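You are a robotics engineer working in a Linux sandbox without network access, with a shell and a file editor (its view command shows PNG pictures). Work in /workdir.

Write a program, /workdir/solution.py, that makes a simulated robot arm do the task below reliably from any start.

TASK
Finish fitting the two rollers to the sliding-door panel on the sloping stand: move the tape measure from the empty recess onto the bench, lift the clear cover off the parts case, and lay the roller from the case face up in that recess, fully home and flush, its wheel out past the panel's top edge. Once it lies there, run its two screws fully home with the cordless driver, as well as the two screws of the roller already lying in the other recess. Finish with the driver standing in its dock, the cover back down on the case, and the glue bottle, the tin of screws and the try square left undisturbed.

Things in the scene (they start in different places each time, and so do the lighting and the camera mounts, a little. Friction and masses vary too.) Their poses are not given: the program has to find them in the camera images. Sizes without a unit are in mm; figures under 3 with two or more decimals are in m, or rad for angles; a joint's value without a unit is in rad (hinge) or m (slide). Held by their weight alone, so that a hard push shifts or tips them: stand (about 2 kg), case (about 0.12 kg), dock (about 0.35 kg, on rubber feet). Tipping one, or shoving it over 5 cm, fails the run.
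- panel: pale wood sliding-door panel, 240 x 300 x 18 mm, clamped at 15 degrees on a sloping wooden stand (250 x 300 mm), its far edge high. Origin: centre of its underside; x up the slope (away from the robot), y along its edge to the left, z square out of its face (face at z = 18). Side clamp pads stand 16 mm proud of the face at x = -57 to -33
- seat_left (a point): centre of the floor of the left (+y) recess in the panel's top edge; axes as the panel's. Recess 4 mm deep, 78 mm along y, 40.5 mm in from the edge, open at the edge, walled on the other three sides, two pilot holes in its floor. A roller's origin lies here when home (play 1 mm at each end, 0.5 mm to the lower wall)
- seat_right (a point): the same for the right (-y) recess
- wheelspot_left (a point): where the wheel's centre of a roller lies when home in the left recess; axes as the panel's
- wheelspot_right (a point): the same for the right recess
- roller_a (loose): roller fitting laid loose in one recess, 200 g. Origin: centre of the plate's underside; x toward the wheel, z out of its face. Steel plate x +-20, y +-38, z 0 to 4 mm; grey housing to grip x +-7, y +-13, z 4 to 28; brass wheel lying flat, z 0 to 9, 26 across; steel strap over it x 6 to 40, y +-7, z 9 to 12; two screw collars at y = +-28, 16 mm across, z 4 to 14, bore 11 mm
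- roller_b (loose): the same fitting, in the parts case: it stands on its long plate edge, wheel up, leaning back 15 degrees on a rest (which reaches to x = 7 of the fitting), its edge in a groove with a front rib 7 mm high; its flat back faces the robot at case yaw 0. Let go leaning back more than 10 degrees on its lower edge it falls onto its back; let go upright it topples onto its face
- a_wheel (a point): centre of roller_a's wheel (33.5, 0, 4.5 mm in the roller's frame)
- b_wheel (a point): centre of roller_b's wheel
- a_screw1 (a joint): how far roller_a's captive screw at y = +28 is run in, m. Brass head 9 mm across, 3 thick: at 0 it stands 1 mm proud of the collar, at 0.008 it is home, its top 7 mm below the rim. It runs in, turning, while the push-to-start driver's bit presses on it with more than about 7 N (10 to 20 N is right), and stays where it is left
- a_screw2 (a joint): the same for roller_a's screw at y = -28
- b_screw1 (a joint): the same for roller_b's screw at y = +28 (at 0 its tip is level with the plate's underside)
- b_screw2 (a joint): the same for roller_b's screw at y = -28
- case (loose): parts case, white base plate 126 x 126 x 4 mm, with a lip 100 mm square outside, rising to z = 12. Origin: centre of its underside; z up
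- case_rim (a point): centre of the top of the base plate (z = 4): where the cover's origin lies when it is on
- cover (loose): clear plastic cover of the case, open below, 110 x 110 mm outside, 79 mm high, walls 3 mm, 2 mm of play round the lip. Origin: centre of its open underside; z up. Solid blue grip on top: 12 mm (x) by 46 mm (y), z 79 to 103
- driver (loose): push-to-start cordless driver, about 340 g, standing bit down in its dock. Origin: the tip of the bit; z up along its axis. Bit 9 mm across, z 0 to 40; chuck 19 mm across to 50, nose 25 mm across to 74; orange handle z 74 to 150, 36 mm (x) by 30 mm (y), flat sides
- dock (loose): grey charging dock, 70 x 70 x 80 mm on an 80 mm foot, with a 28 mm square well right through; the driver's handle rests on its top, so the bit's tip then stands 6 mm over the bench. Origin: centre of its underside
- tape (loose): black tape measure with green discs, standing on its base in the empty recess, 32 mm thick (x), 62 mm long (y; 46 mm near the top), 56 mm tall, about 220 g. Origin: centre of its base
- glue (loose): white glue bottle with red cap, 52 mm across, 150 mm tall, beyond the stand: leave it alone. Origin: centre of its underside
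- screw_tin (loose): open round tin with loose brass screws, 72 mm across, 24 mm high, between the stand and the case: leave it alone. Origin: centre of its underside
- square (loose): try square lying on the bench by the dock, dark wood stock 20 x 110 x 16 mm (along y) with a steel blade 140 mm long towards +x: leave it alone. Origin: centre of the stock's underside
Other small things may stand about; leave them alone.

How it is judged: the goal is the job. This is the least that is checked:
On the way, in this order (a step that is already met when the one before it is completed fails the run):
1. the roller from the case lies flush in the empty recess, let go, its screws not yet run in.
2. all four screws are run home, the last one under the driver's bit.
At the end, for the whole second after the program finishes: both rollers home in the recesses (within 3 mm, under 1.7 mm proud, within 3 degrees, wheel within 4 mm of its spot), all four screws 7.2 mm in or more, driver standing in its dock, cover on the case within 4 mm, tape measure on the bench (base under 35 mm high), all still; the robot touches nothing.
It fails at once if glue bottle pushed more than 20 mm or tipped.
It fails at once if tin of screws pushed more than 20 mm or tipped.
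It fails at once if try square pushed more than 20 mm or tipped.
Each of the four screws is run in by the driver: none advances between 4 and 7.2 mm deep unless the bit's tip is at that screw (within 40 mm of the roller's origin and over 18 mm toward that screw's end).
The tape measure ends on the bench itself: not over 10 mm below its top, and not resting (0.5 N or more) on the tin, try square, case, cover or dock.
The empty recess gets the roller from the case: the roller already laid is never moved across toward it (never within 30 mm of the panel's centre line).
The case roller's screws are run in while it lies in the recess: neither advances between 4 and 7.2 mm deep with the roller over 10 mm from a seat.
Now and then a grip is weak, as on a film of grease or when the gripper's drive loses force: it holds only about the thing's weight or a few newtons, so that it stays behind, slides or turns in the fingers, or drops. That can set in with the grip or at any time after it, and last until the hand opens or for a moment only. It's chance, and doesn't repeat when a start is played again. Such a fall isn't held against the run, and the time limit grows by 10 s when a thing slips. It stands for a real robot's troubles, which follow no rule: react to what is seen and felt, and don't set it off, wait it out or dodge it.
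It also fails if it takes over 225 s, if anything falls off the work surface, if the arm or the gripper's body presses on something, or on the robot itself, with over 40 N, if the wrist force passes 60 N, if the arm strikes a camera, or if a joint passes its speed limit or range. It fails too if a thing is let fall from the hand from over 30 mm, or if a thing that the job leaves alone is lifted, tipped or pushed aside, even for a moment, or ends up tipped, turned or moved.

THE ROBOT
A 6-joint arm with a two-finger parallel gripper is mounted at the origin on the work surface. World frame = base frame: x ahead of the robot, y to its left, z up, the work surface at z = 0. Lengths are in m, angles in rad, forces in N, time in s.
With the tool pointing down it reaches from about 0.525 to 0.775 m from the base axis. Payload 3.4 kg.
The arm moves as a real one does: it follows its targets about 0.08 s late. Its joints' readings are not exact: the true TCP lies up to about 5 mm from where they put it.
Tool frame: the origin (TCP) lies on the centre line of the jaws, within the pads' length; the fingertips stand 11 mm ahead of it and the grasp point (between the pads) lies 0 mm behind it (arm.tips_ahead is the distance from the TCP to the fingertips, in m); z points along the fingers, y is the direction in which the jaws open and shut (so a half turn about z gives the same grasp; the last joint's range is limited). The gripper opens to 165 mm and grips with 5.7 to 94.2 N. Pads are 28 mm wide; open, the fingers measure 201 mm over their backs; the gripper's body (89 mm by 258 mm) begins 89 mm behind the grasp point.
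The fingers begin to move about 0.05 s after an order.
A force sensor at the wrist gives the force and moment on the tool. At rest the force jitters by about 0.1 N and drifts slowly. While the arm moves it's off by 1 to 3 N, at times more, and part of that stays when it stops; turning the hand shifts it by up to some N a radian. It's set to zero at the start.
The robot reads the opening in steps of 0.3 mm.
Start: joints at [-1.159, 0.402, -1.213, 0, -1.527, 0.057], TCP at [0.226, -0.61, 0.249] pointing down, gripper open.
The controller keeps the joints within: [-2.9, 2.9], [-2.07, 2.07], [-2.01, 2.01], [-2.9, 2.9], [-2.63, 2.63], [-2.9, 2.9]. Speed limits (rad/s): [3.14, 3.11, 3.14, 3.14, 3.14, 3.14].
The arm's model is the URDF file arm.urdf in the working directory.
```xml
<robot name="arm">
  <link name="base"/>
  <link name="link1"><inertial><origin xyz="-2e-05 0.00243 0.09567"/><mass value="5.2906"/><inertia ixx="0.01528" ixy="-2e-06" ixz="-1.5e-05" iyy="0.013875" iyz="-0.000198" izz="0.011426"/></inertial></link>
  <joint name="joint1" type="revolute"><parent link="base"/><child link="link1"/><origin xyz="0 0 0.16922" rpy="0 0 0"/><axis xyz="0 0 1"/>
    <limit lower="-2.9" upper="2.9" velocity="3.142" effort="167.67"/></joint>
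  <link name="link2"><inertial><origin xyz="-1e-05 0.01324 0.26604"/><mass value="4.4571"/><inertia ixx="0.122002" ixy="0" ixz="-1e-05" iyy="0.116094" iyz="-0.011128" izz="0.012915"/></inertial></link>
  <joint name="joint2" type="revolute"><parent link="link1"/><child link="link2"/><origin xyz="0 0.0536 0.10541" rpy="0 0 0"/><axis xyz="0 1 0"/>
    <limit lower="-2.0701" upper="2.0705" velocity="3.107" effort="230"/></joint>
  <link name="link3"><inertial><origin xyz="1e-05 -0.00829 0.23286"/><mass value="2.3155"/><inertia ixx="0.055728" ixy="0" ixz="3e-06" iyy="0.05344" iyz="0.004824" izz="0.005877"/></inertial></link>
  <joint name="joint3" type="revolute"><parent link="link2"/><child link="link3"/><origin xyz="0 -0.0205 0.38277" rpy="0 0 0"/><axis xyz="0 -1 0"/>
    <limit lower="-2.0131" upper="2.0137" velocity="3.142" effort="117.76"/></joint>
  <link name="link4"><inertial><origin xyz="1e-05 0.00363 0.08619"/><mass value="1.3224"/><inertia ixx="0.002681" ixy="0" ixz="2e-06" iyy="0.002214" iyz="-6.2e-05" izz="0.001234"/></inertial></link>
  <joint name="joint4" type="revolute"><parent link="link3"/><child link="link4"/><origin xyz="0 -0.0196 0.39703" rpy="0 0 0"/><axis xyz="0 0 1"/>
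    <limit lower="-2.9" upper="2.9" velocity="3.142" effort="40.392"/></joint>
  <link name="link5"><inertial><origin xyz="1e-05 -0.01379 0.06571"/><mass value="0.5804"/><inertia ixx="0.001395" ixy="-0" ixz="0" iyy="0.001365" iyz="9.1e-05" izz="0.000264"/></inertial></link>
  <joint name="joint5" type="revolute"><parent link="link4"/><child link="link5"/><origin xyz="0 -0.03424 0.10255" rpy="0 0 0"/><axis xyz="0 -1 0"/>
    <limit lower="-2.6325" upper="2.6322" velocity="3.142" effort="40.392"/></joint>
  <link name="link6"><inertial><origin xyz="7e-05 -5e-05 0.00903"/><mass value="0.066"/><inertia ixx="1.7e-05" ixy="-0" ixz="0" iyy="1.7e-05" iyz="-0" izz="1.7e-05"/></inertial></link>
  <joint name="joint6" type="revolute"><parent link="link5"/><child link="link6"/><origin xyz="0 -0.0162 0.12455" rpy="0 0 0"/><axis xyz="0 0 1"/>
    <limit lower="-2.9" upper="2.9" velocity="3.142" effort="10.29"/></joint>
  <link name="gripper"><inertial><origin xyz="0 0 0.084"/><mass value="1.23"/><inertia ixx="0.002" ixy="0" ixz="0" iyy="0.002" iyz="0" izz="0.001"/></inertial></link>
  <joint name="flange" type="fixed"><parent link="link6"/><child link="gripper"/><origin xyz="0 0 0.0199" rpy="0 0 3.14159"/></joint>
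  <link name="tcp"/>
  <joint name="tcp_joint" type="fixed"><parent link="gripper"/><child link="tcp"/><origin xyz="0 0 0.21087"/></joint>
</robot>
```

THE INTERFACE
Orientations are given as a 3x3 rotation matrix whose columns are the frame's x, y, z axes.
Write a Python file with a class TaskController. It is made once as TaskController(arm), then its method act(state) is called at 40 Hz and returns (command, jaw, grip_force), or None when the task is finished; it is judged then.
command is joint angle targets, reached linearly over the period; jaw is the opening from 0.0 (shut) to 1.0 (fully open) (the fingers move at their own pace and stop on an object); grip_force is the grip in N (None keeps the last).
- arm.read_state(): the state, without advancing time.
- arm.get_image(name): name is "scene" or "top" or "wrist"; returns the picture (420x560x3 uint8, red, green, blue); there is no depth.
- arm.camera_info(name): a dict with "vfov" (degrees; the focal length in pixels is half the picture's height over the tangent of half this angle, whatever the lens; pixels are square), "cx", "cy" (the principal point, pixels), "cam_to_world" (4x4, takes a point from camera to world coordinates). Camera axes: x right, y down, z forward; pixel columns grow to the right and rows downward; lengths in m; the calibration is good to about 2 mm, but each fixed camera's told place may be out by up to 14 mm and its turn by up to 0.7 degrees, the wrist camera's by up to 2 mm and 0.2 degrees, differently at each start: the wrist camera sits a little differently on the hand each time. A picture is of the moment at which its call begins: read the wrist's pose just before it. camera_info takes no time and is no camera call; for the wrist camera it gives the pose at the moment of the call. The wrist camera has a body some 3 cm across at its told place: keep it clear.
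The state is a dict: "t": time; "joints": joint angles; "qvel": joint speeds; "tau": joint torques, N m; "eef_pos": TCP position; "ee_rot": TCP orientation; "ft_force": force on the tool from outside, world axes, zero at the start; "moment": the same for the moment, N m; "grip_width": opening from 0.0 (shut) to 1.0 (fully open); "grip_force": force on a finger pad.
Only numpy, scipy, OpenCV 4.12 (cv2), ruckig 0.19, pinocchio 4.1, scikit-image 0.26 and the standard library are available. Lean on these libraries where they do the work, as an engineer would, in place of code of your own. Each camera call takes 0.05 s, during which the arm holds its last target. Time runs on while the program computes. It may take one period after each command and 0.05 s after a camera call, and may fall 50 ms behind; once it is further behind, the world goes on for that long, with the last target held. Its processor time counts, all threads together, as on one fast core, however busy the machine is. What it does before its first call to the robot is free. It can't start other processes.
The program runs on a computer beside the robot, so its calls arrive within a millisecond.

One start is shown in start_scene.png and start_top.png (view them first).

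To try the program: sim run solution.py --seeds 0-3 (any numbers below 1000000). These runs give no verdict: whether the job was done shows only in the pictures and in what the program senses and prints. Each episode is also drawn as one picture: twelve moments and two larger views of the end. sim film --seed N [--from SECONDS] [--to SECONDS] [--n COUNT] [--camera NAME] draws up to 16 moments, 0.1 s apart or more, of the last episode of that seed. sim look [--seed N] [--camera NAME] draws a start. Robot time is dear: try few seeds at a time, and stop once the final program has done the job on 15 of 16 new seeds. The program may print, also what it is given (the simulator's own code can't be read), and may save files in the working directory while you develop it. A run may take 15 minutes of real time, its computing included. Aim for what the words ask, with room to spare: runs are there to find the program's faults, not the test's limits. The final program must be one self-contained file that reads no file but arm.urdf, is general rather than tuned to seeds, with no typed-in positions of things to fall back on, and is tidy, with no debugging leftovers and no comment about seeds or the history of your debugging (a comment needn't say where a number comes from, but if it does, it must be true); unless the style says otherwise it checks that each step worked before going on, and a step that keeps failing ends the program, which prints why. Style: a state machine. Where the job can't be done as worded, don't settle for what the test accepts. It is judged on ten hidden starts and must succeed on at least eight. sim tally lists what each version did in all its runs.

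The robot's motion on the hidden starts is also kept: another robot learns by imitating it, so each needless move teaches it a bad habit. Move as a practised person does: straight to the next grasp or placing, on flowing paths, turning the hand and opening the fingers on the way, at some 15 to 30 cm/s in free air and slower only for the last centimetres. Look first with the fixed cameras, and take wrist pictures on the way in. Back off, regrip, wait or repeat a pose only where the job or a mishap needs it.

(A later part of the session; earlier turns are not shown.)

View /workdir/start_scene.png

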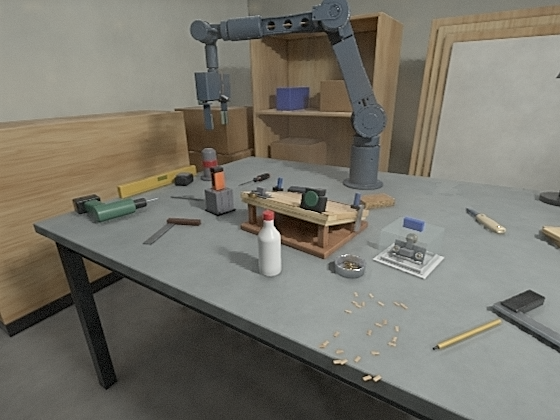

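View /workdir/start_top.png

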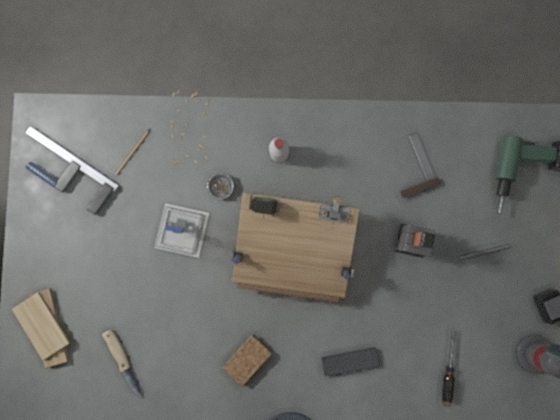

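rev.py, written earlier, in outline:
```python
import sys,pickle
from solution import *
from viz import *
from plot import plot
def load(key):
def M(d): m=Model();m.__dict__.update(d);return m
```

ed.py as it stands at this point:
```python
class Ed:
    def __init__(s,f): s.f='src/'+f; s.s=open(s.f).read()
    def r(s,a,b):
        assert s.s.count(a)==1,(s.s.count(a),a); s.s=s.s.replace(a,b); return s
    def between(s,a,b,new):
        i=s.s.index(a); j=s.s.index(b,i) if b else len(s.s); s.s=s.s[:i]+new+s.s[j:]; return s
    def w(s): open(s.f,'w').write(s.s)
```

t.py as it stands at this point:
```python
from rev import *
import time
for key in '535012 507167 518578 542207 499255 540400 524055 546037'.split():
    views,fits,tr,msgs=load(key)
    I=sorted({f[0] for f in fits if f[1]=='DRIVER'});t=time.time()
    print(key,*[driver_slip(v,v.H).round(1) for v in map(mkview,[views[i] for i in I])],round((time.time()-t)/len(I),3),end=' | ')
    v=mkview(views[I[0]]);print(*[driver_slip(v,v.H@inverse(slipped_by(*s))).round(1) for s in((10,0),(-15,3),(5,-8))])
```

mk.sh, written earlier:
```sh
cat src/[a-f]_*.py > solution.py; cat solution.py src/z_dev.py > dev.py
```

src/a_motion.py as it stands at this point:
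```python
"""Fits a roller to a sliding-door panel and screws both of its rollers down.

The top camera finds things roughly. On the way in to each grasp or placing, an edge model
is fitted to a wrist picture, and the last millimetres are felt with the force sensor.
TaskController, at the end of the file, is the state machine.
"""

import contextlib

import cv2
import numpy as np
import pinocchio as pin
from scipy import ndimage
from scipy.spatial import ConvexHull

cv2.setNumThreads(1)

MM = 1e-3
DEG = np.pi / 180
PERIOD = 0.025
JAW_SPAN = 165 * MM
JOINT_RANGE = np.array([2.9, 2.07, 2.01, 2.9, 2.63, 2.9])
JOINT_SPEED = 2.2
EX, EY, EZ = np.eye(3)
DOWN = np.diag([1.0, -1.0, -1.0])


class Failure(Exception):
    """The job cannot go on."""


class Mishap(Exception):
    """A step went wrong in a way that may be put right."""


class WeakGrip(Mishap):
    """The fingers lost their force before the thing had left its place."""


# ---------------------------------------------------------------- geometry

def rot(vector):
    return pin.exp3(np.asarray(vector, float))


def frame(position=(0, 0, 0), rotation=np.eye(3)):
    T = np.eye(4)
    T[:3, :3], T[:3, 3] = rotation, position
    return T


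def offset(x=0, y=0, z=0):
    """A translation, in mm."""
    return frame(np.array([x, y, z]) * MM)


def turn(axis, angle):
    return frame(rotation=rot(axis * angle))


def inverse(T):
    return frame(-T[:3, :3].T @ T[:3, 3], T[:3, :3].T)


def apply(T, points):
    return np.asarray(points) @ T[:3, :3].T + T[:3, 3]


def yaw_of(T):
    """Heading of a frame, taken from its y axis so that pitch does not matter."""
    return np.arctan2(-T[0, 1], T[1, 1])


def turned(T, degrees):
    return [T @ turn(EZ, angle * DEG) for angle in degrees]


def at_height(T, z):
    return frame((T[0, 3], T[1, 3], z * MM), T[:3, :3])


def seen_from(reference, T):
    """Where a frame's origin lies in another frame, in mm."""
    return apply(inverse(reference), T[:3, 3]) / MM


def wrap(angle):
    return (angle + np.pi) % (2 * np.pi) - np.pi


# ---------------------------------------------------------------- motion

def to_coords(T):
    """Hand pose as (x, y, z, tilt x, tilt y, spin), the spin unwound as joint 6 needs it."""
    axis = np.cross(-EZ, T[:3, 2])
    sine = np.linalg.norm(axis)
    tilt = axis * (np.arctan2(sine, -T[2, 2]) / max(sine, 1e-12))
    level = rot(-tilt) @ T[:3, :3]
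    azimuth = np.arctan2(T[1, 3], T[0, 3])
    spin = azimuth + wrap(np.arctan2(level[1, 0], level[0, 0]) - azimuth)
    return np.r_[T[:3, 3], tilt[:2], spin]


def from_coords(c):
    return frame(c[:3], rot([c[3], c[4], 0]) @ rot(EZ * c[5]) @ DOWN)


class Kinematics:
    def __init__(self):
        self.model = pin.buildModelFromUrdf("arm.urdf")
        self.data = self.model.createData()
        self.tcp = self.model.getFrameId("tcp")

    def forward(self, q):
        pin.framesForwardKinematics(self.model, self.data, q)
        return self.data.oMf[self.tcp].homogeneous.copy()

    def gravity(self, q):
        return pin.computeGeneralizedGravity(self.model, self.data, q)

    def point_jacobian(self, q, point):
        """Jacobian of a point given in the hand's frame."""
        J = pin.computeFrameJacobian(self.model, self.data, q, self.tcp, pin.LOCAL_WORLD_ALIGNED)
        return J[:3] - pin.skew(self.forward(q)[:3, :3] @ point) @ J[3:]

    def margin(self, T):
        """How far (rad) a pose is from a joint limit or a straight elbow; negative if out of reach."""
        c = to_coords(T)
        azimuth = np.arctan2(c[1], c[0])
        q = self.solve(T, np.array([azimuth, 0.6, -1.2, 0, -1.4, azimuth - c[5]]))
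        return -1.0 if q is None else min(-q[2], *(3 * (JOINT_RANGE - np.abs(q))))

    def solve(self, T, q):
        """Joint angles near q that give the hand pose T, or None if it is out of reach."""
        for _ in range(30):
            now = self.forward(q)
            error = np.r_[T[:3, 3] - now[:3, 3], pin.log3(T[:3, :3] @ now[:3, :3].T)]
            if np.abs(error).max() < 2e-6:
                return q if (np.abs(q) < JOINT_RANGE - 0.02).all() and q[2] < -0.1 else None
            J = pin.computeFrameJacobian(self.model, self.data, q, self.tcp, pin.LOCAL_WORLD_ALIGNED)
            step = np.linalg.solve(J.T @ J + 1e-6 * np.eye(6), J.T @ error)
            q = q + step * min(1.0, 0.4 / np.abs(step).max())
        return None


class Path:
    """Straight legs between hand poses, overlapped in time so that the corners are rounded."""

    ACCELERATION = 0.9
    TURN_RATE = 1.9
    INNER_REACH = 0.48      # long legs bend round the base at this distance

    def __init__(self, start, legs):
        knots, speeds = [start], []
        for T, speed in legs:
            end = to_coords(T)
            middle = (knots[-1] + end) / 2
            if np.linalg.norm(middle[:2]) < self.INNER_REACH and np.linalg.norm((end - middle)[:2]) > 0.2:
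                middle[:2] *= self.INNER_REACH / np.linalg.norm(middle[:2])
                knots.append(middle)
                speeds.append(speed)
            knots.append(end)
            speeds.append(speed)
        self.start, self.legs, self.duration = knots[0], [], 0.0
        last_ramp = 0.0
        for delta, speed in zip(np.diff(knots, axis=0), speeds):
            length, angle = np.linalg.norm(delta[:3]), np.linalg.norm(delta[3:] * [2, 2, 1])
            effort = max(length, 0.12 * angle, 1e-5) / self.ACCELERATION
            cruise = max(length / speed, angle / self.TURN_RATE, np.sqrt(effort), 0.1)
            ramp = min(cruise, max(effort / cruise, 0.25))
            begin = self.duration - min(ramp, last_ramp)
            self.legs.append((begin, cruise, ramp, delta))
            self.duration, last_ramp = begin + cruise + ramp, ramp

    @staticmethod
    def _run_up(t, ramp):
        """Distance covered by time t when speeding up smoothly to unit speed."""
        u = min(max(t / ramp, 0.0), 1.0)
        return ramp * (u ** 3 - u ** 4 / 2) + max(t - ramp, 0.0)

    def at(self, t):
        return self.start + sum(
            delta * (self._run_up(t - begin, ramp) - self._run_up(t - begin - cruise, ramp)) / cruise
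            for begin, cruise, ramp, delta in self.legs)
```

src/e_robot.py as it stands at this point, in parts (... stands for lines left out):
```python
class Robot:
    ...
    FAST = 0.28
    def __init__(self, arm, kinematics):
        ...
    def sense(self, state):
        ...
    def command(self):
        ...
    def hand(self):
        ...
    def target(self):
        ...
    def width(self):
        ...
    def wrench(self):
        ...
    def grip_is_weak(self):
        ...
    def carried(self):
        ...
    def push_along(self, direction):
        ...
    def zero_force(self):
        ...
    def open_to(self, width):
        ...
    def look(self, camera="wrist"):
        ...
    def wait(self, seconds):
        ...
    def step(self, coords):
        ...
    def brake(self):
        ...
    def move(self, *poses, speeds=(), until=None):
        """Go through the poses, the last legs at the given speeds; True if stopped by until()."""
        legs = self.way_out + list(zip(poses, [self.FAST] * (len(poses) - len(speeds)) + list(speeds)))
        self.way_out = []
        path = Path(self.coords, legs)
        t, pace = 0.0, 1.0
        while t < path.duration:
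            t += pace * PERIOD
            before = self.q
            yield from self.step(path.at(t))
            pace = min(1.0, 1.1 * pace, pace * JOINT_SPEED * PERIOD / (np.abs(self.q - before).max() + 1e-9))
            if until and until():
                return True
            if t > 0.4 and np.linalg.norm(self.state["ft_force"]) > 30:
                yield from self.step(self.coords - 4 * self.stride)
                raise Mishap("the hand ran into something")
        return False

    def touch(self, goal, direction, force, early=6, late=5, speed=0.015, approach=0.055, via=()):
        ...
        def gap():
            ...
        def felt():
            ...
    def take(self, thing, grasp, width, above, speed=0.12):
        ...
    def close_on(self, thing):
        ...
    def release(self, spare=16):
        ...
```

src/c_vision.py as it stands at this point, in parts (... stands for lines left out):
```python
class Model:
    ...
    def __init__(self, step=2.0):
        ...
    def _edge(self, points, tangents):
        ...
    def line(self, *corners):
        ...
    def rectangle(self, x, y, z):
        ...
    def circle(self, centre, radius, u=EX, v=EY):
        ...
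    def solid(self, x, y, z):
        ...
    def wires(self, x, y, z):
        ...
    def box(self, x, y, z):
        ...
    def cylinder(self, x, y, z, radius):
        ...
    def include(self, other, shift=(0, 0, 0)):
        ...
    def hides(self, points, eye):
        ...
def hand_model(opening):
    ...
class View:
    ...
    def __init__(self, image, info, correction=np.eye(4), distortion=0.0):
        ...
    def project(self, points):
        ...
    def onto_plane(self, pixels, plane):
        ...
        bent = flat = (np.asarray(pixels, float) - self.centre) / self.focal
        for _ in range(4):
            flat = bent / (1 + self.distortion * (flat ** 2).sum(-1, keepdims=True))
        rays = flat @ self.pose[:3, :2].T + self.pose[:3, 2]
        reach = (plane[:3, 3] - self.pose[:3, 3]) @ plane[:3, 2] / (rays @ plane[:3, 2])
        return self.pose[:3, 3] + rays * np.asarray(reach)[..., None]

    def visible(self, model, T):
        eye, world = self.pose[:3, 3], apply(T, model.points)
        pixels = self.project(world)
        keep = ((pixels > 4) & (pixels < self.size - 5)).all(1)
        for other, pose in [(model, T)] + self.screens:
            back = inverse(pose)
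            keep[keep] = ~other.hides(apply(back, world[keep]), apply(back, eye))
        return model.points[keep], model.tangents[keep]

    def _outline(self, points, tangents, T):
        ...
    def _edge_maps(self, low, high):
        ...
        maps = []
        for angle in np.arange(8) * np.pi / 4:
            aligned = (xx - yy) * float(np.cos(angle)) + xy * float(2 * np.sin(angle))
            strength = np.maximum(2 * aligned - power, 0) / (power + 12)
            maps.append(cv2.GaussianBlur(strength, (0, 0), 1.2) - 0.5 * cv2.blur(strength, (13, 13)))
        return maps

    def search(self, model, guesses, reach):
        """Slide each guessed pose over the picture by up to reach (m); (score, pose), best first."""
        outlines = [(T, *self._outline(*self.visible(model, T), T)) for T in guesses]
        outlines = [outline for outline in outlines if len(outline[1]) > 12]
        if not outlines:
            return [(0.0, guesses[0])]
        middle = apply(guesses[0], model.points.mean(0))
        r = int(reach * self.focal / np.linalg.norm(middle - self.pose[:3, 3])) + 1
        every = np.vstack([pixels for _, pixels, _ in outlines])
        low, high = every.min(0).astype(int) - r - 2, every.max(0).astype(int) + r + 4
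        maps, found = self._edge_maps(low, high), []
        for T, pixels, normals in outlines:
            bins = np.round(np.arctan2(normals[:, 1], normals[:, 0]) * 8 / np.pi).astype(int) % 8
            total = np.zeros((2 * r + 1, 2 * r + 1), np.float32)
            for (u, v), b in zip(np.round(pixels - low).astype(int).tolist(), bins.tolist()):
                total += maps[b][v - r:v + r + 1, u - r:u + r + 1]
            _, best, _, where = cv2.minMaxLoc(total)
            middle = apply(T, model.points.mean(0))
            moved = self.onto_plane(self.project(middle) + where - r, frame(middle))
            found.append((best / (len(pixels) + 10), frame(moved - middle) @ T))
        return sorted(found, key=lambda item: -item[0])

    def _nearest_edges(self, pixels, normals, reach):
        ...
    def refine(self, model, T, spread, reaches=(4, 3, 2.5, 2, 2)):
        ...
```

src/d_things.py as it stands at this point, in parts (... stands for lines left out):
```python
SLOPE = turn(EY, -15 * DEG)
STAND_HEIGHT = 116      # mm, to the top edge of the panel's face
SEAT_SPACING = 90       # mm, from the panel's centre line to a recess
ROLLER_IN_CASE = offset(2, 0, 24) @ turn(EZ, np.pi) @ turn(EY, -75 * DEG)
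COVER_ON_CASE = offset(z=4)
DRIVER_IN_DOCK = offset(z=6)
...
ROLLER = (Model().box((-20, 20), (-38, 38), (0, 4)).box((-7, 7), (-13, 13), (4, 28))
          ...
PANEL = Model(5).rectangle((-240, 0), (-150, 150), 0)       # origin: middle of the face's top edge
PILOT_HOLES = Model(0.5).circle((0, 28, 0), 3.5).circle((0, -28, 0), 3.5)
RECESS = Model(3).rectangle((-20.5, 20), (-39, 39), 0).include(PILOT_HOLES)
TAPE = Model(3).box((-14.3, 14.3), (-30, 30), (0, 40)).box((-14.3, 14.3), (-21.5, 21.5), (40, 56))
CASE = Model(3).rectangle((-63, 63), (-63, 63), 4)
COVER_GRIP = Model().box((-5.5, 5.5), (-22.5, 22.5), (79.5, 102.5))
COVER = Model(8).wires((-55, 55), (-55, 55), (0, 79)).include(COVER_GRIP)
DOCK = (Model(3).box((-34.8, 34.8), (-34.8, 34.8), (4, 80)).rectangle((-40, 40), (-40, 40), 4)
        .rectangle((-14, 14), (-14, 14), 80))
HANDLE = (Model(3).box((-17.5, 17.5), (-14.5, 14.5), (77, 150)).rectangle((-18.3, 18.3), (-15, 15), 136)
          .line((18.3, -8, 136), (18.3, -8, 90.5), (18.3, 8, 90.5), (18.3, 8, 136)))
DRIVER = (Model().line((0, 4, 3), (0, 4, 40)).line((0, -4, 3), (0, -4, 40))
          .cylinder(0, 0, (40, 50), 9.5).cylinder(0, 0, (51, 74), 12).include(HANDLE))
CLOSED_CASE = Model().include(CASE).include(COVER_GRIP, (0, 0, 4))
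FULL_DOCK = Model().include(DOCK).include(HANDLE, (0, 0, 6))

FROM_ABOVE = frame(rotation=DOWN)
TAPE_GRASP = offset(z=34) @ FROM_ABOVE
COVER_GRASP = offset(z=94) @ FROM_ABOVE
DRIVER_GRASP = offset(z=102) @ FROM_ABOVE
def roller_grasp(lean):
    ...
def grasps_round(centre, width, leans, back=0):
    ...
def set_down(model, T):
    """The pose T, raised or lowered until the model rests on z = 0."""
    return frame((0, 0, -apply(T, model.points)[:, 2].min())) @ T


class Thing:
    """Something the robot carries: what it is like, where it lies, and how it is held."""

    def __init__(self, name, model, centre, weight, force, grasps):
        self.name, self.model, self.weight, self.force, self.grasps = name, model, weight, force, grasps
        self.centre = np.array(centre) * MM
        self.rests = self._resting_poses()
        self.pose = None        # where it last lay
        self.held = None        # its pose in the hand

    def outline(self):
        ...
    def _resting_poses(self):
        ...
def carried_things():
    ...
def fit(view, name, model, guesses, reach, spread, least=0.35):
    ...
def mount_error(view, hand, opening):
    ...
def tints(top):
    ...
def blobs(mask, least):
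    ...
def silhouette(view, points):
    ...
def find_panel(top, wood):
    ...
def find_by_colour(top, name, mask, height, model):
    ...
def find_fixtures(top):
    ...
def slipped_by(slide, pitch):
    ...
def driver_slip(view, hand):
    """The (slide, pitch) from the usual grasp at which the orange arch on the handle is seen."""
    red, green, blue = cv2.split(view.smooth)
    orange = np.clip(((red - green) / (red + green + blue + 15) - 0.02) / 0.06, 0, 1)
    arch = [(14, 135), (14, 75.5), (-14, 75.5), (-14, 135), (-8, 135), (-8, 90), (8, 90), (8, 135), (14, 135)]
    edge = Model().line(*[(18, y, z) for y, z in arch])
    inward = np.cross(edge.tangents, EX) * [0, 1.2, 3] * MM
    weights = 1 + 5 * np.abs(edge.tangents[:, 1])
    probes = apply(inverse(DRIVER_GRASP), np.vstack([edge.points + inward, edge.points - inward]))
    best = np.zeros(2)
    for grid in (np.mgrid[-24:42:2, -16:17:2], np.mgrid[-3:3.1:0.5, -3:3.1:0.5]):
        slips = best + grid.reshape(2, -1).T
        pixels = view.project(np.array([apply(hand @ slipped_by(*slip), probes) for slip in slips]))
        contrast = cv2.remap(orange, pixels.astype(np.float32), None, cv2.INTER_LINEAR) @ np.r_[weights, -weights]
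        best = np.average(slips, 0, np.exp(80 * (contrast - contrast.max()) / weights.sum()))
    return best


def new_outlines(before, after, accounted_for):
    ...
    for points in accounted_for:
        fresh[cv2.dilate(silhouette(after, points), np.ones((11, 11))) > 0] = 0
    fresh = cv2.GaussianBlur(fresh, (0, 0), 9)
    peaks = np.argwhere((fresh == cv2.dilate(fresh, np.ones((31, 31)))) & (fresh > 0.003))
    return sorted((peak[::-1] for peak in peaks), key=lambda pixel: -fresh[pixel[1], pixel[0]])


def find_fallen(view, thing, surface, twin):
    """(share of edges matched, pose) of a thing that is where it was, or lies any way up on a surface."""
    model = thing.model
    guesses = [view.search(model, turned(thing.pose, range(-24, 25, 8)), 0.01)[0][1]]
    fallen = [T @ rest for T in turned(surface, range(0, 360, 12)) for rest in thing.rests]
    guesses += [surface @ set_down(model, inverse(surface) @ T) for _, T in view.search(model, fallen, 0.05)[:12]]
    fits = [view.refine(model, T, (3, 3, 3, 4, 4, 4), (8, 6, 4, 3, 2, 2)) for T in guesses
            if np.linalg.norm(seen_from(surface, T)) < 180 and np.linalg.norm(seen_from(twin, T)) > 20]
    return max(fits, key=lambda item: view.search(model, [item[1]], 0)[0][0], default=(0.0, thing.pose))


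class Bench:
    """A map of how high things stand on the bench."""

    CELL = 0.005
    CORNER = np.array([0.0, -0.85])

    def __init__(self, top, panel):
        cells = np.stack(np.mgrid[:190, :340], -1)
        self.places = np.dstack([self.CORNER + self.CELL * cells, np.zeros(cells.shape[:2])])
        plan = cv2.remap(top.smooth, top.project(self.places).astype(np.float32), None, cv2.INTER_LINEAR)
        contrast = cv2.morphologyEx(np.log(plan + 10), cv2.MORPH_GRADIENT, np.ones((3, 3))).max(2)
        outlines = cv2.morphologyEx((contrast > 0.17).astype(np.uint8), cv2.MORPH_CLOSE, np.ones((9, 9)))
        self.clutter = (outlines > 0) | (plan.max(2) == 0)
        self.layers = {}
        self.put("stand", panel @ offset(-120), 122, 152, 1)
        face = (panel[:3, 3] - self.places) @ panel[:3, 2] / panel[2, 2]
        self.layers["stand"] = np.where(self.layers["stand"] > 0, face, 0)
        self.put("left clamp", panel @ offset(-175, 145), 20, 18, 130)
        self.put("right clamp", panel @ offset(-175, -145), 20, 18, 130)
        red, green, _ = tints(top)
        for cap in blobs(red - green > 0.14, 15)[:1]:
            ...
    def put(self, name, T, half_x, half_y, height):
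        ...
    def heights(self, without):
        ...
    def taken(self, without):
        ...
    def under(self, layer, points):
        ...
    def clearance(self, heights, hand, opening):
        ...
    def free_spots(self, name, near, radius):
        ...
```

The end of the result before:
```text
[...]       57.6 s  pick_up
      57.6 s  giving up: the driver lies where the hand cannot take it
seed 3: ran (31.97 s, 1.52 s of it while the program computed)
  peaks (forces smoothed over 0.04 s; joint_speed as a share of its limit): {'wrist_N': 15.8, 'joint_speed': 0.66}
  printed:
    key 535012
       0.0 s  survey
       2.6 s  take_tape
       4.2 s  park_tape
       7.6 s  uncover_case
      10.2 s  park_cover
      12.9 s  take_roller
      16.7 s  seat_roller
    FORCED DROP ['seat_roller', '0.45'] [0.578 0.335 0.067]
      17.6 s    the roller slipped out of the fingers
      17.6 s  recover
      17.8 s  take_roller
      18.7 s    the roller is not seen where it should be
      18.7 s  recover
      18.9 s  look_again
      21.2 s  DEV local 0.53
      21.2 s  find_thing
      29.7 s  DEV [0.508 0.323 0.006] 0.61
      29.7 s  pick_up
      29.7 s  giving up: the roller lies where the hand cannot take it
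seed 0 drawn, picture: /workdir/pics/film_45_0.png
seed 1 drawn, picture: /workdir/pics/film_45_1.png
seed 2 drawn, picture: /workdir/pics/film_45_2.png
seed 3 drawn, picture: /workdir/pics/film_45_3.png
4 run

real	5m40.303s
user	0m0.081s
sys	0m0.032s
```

```bash
cd /workdir; cat > h.py <<'E'
from rev import *
# pictures of every search for a fallen thing: top view and best fit
ims=[]
for a in sys.argv[1:]:
    key,n=a.split(':');views,fits,tr,msgs=load(key);k=0
    for i,x in enumerate(views):
        F=[f for f in fits if f[0]==i];v=mkview(x)
        if k>=int(n): break
        if x[0]=='top' and i: ims.append(overlay(v,[],480,box=(265,250,175)))
        elif len(F)>7:
            f=max(F,key=lambda f:v.search(M(f[2]),[f[4][1]],0)[0][0]);print(key,i,round(v.t,1),f[1],round(f[4][0],2),round(v.search(M(f[2]),[f[4][1]],0)[0][0],2),show(f[4][1]));ims.append(overlay(v,[(M(f[2]),f[4][1])],480,60))
        else: continue
        k+=1;cv2.putText(ims[-1],f'{key} v{i} {v.t:.1f}',(5,18),0,.55,(0,255,255),2)
sheet(ims,n=4)
E
python3 h.py 531871:1 504470:2 522913:3 535012:3; cp m.png m0.png; python3 rev.py 522913 v 10 11 12
```

View /workdir/m0.png

View /workdir/m.png

```text
504470 4 13.2 TAPE 0.79 0.32 [493.5 115.7  53.7] [-177.8   -2.3 -173.9]
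522913 10 32.6 DRIVER 0.56 0.35 [ 574.4 -309.5    9.7] [-0.4  0.2 -4.8]
522913 12 35.0 DRIVER 0.48 0.33 [ 539.6 -389.5    8.4] [-91.9  11.7  -8.9]
535012 6 21.2 ROLLER 0.53 0.32 [591.6 318.7  36.4] [-148.3   -3.1 -171.5]
535012 8 29.7 ROLLER 0.61 0.32 [523.  319.8  30.4] [-158.3    2.  -168.3]
```

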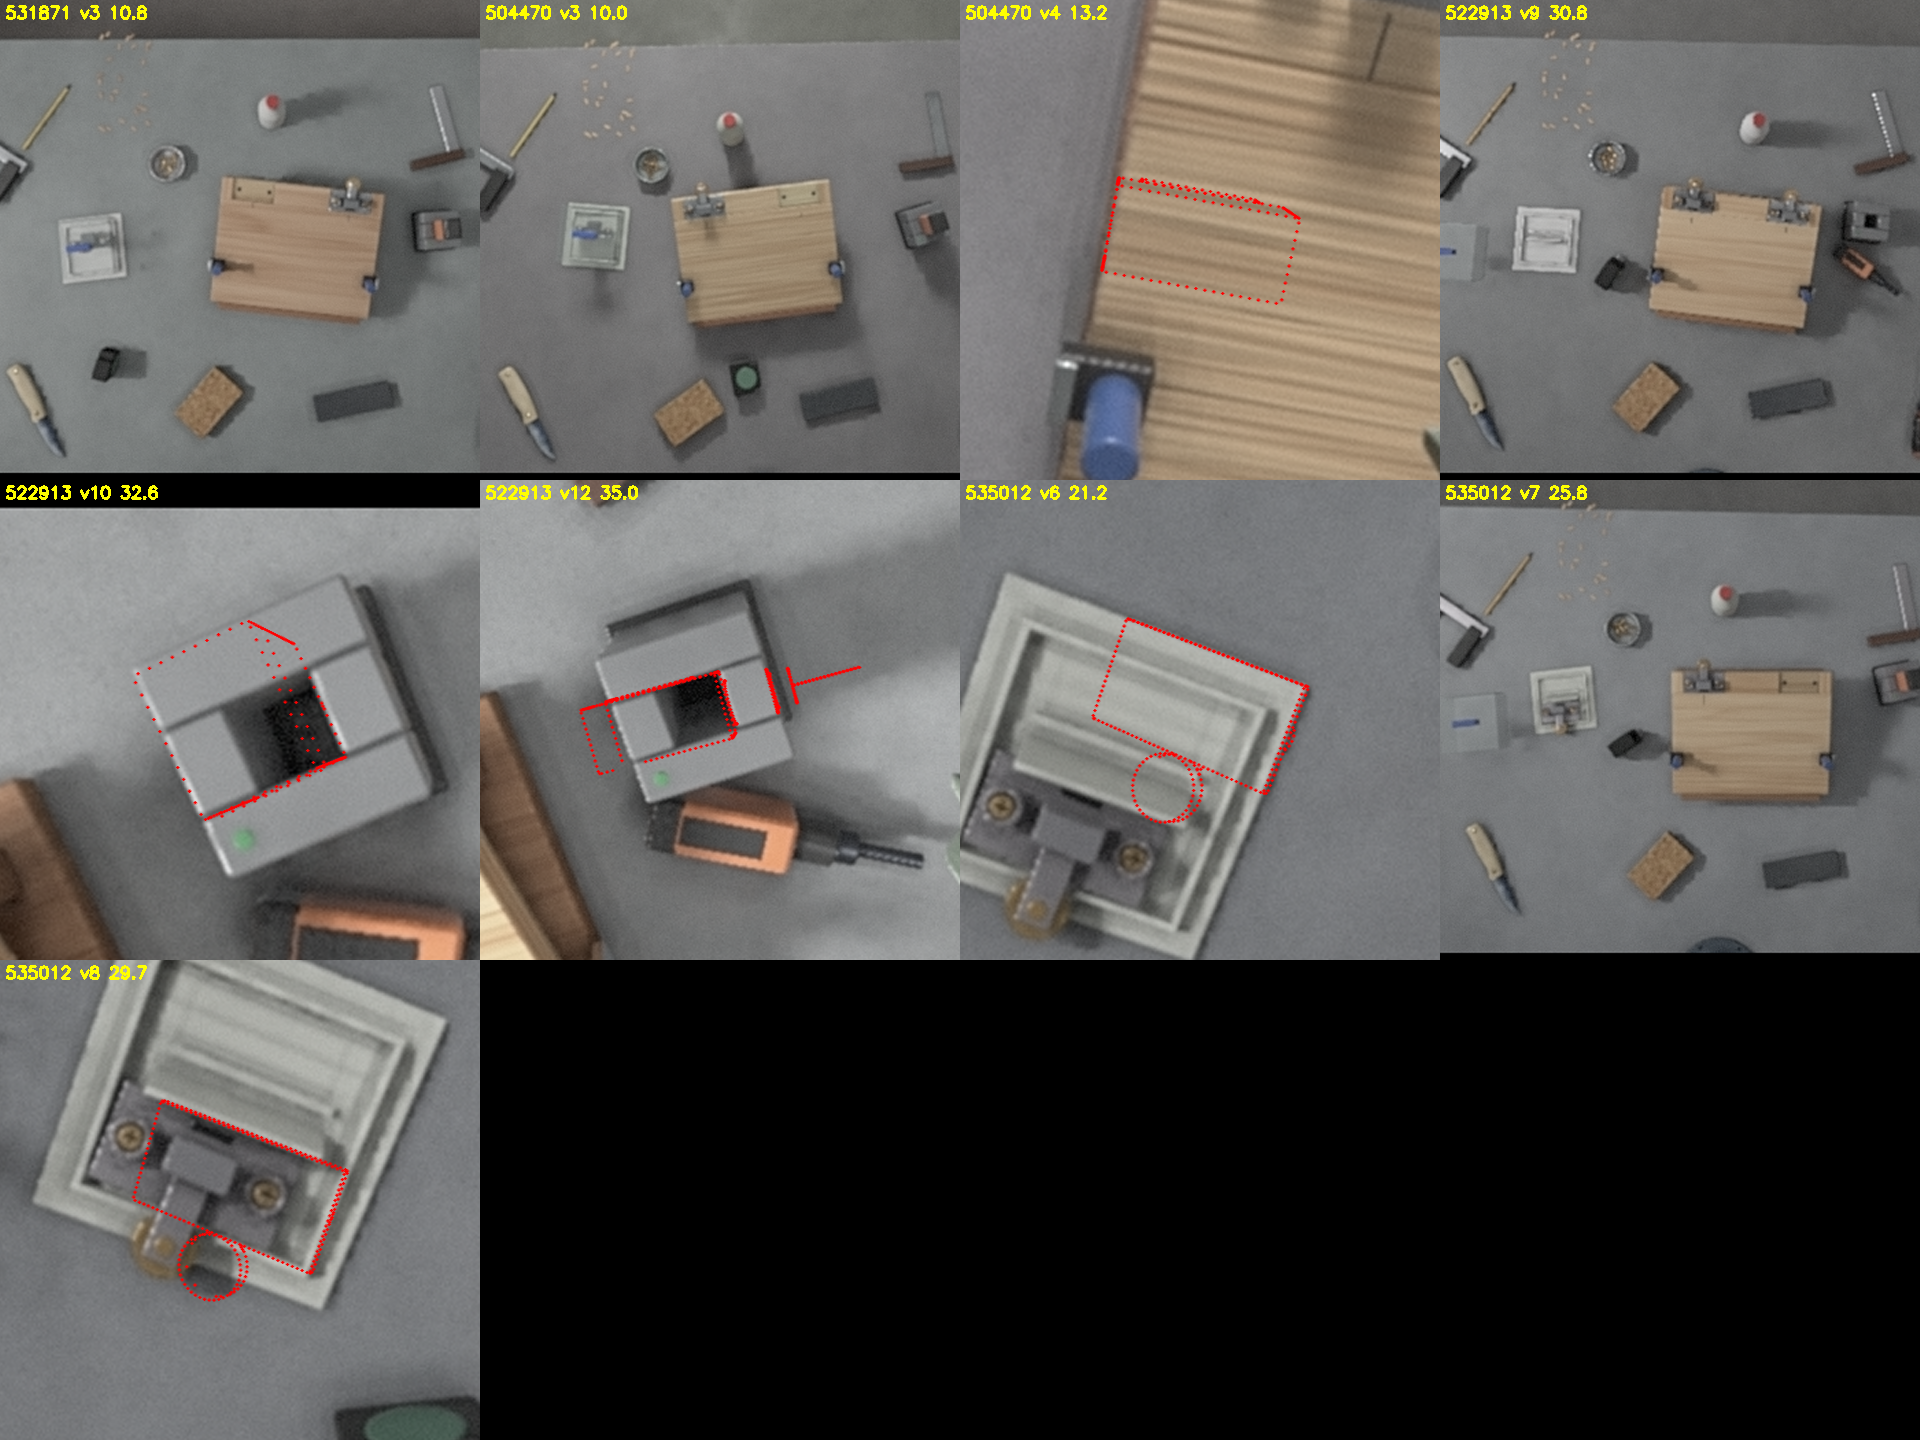

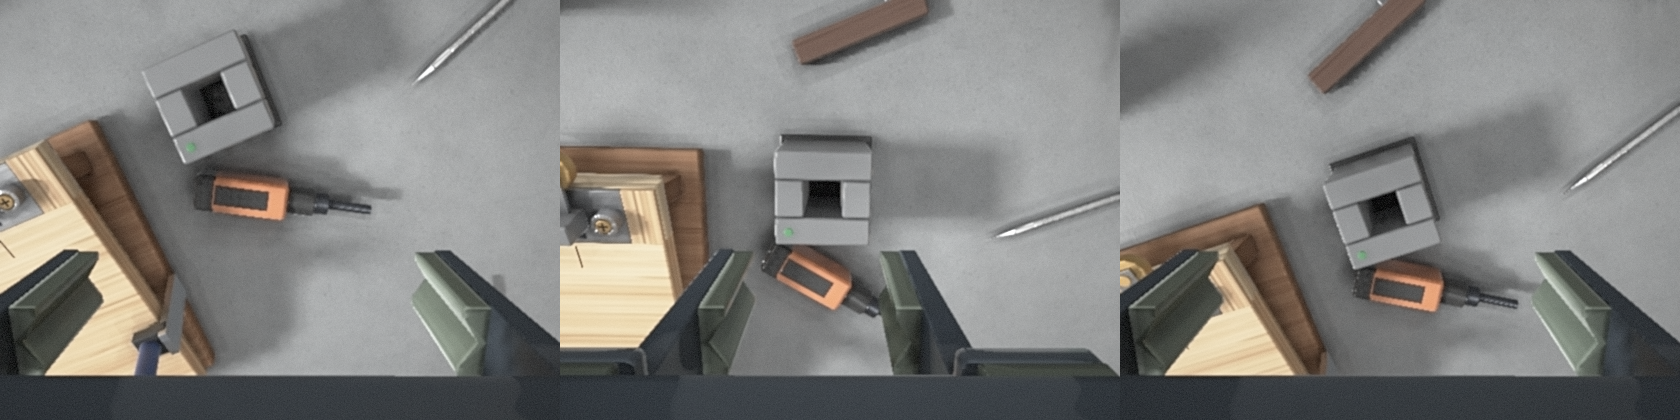

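```bash
cd /workdir; mkdir -p keep; for k in 531871 504470 522913 535012; do cp d/r$k.pkl d/r${k}x.pkl; done; python3 - <<'E'
from ed import Ed
e=Ed('a_motion.py')
e.between("        knots, speeds = [start], []","        self.start,","        knots = [start] + [to_coords(T) for T, _ in legs]\n").r("for delta, speed in zip(np.diff(knots, axis=0), speeds):","for delta, (_, speed) in zip(np.diff(knots, axis=0), legs):")
e.r("    INNER_REACH = 0.48      # long legs bend round the base at this distance\n","")
e.r("class Kinematics:",'''def within_reach(c):
    """The coordinates moved in or out, if need be, so that the elbow can span shoulder to wrist."""
    wrist = apply(from_coords(c), -WRIST_TO_TCP * EZ) - SHOULDER_HEIGHT * EZ
    radius = np.linalg.norm(wrist[:2])
    allowed = np.clip(radius, *np.sqrt(np.maximum(ARM_SPAN ** 2 - wrist[2] ** 2, 0)))
    return c + np.r_[wrist[:2] * (allowed / radius - 1), 0, 0, 0, 0]


class Kinematics:''').r("JOINT_SPEED = 2.2\n","JOINT_SPEED = 2.2\nSHOULDER_HEIGHT, WRIST_TO_TCP = 0.2746, 0.3553\nARM_SPAN = np.array([0.503, 0.879])\n").w()
Ed('e_robot.py').r("self.step(path.at(t))","self.step(within_reach(path.at(t)))").w()
e=Ed('c_vision.py')
e.r('''    def search(self, model, guesses, reach):
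        """Slide each guessed pose over the picture by up to reach (m); (score, pose), best first."""
''','''    def search(self, model, guesses, reach, paints=()):
        """Slide each guessed pose over the picture by up to reach (m); (score, pose), best first.

        paints are (map of a colour, model points) pairs: those points must show that colour too.
        """
''')
e.r("every.min(0).astype(int) - r - 2, every.max(0).astype(int) + r + 4","every.min(0).astype(int) - r - 8, every.max(0).astype(int) + r + 8")
e.between("            total = np.zeros","            middle = apply(T,",'''            total = sum(maps[b][v - r:v + r + 1, u - r:u + r + 1]
                        for (u, v), b in zip(np.round(pixels - low).astype(int).tolist(), bins.tolist()))
            for colour, points in paints:
                total *= sum(cv2.getRectSubPix(colour, total.shape, pixel)
                             for pixel in np.clip(self.project(apply(T, points)), -r, self.size + r)) / len(points)
            _, best, _, where = cv2.minMaxLoc(total)
''').r("best / (len(pixels) + 10)","best / np.sqrt(len(pixels) * len(model.points))")
e.r("    def visible(self",'''    def colours(self):
        """For a few paints, how surely (0 to 1) each pixel shows it; the picture's rim shows none."""
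        red, green, blue = cv2.split(self.smooth)
        total = red + green + blue + 15
        redness, yellowness, lightness = (red - green) / total, (green - blue) / total, total / np.median(total)
        scores = {"orange": (redness - 0.03) / 0.05,
                  "brass": np.minimum(yellowness - 0.02, yellowness - redness + 0.02) / 0.03,
                  "blue": (-yellowness - redness - 0.04) / 0.06,
                  "steel": np.minimum((0.08 - redness - yellowness) / 0.04, np.maximum((1.5 - lightness) / 0.4, 0.5)),
                  "dark": np.maximum((0.8 - lightness) / 0.2, (-redness - 0.04) / 0.03)}
        return {name: np.pad(np.clip(score[1:-1, 1:-1], 0, 1), 1) for name, score in scores.items()}

    def visible(self''').w()
e=Ed('d_things.py')
e.r("weight, force, grasps):","weight, force, paints, grasps):").r("        self.centre = np.array(centre) * MM\n","        self.centre = np.array(centre) * MM\n        self.paints = {colour: np.array(points) * MM for colour, points in paints.items()}\n")
e.r("2.2, 50,\n","""2.2, 50,
                  {"dark": [(x, y, z) for x in (-9, 9) for y in (-22, 0, 22) for z in (6, 38)]},
""").r("1.0, 50,\n","""1.0, 50,
                  {"blue": [(0, y, z) for y in (-18, 0, 18) for z in (93, 100)]},
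""").r("2.0, 90,\n","""2.0, 90,
                  {"brass": [(x, y, 6) for x, y in ((31, 10), (37, 10), (43.5, 0), (37, -10), (31, -10))],
                   "steel": [(x, y, 2) for x in (-15, 15) for y in (-33, -16, 0, 16, 33)]},
""").r("3.3, 90,\n","""3.3, 90,
                  {"orange": [(x, y, z) for x in (-12, 12) for y in (-11, 11) for z in (84, 105, 128)],
                   "dark": [(0, 0, z) for z in (45, 55, 62, 146)]},
""")
e.between("def find_fallen","class Bench",'''def find_fallen(view, thing, surface, twin):
    """(likeness, pose) of a thing that is where it was, or lies any way up near a surface's origin."""
    model, colours = thing.model, view.colours()
    paints = [(colours[name], points) for name, points in thing.paints.items()]

    def likeness(T):
        return view.search(model, [T], 0, paints)[0][0]

    def settle(T):
        return view.refine(model, T, (3, 3, 3, 6, 6, 4), (6, 4, 3, 2, 2))[1]

    guesses = [view.search(model, turned(thing.pose, range(-24, 25, 8)), 0.01, paints)[0][1]]
    fallen = [T @ rest for T in turned(surface, range(0, 360, 10)) for rest in thing.rests]
    guesses += [surface @ set_down(model, inverse(surface) @ T) for _, T in view.search(model, fallen, 0.06, paints)[:10]]
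    poses = [settle(T) for T in guesses
             if np.linalg.norm(seen_from(surface, T)) < 180 and np.linalg.norm(seen_from(twin, T)) > 20]
    if not poses:
        return 0.0, thing.pose

    # It may be propped on something, so try tipping the best pose a little each way.
    best, pivot = max(poses, key=likeness), frame(thing.centre)
    tipped = [best @ pivot @ turn(axis, angle * DEG) @ inverse(pivot) for axis in np.eye(3) for angle in (-16, -6, 6, 16)]
    best = max([best] + [settle(T) for _, T in view.search(model, [best] + tipped, 0.008, paints)[:5]], key=likeness)
    return likeness(best), best


''')
e.r('''    red, green, blue = cv2.split(view.smooth)
    orange = np.clip(((red - green) / (red + green + blue + 15) - 0.02) / 0.06, 0, 1)
''','''    orange = view.colours()["orange"]
''').r(", (18.3, 8, 136)))",", (18.3, 8, 136))\n          .line((-18.3, -8, 136), (-18.3, -8, 90.5), (-18.3, 8, 90.5), (-18.3, 8, 136)))").w()
Ed('c_vision.py').r("(redness - 0.03) / 0.05","(redness - 0.02) / 0.06").w()
E
sh mk.sh; cat > t.py <<'E'
from rev import *
import time
TH=dict(zip('tcrd',carried_things()));ims=[]
for key,i,k,p in [('522913x',10,'d',(483,-299,-1)),('522913x',12,'d',(571,-307,-1)),('535012x',6,'r',(550,330,6)),('535012x',8,'r',(508,323,6)),('504470x',4,'t',(448,150,0)),('504470x',4,'r',(448,150,0)),('504470x',4,'d',(480,100,70)),('542207',17,'c',(550,306,7)),('499255',15,'c',(361,-233,0)),('499255',16,'c',(484,478,-2)),('522913x',10,'t',(550,-299,-1)),('535012x',8,'t',(470,200,-1))]:
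    views=load(key)[0];v=mkview(views[i]);th=TH[k];th.pose=offset(0,500,0);t=time.time();s,T=find_fallen(v,th,offset(*p),offset());print(key,i,k,round(s,3),show(T),round(time.time()-t,1));ims.append(overlay(v,[(th.model,T)],480,40))
sheet(ims,n=4);ims=[]
for key,i in(('531871x',3),('504470x',3),('522913x',9),('535012x',7)):
    views=load(key)[0];a,b=mkview(views[0]),mkview(views[i])
    old,new=(cv2.morphologyEx(np.log(view.smooth + 20), cv2.MORPH_GRADIENT, np.ones((3, 3))).max(2) for view in (a,b))
    ims.append((np.clip(new-old-.08,0,.3)*850).astype('u1'));print([b.onto_plane(p,offset(z=20)).round(2).tolist() for p in new_outlines(a,b,[])])
sheet(ims,'m0.png',2)
E
python3 t.py
```

View /workdir/m.png

View /workdir/m0.png

```text
522913x 10 d 0.183 [ 433.5 -380.4   19. ] [ 47.5  88.6 105.4] 3.7
522913x 12 d 0.052 [ 524.1 -316.1  144.1] [ 163.7   -2.9 -120. ] 3.8
535012x 6 r 0.196 [517.6 334.5  11.9] [   1.1   -6.1 -175.2] 5.2
535012x 8 r 0.24 [517.5 334.3   4.6] [  -0.4   -9.5 -172.7] 5.4
504470x 4 t 0.095 [453.5 127.8  43.8] [-117.3    2.7   92.7] 2.0
504470x 4 r 0.098 [478.1 163.3  29.4] [143.5 -15.1 -75.1] 3.8
504470x 4 d 0.061 [440.7  33.  219.6] [179.6  -0.2 148.5] 3.4
542207 17 c 0.344 [559.5 304.9   7.9] [  -0.     3.6 -170.9] 3.9
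499255 15 c 0.011 [ 372.8 -170.9   54.8] [-90.3  -0.3  76.7] 2.4
499255 16 c 0.286 [489.3 485.1  -1.2] [  0.   -0.4 179.6] 3.3
522913x 10 t 0.321 [ 522.9 -281.2   38.3] [107.8   3.8  -6.4] 1.5
535012x 8 t 0.232 [446.3 200.6  44.4] [115.5 -15.  118.4] 1.1
[[0.3, 0.32, 0.02], [0.21, -0.71, 0.02], [0.64, -0.02, 0.02]]
[[0.26, 0.03, 0.02], [0.15, 0.18, 0.02], [0.22, -0.71, 0.02], [0.45, 0.15, 0.02], [0.59, 0.12, 0.02]]
[[0.48, -0.3, 0.02], [0.47, 0.2, 0.02], [0.5, 0.53, 0.02], [0.58, -0.17, 0.02], [0.13, -0.74, 0.02], [0.19, -0.74, 0.02], [0.7, 0.24, 0.02], [0.26, -0.43, 0.02], [0.63, 0.03, 0.02], [0.36, -0.17, 0.02], [0.5, 0.39, 0.02], [0.2, 0.46, 0.02]]
[[0.46, 0.19, 0.02], [0.51, 0.32, 0.02], [0.49, 0.52, 0.02], [0.25, -0.72, 0.02], [0.56, -0.32, 0.02], [0.58, -0.21, 0.02]]
```

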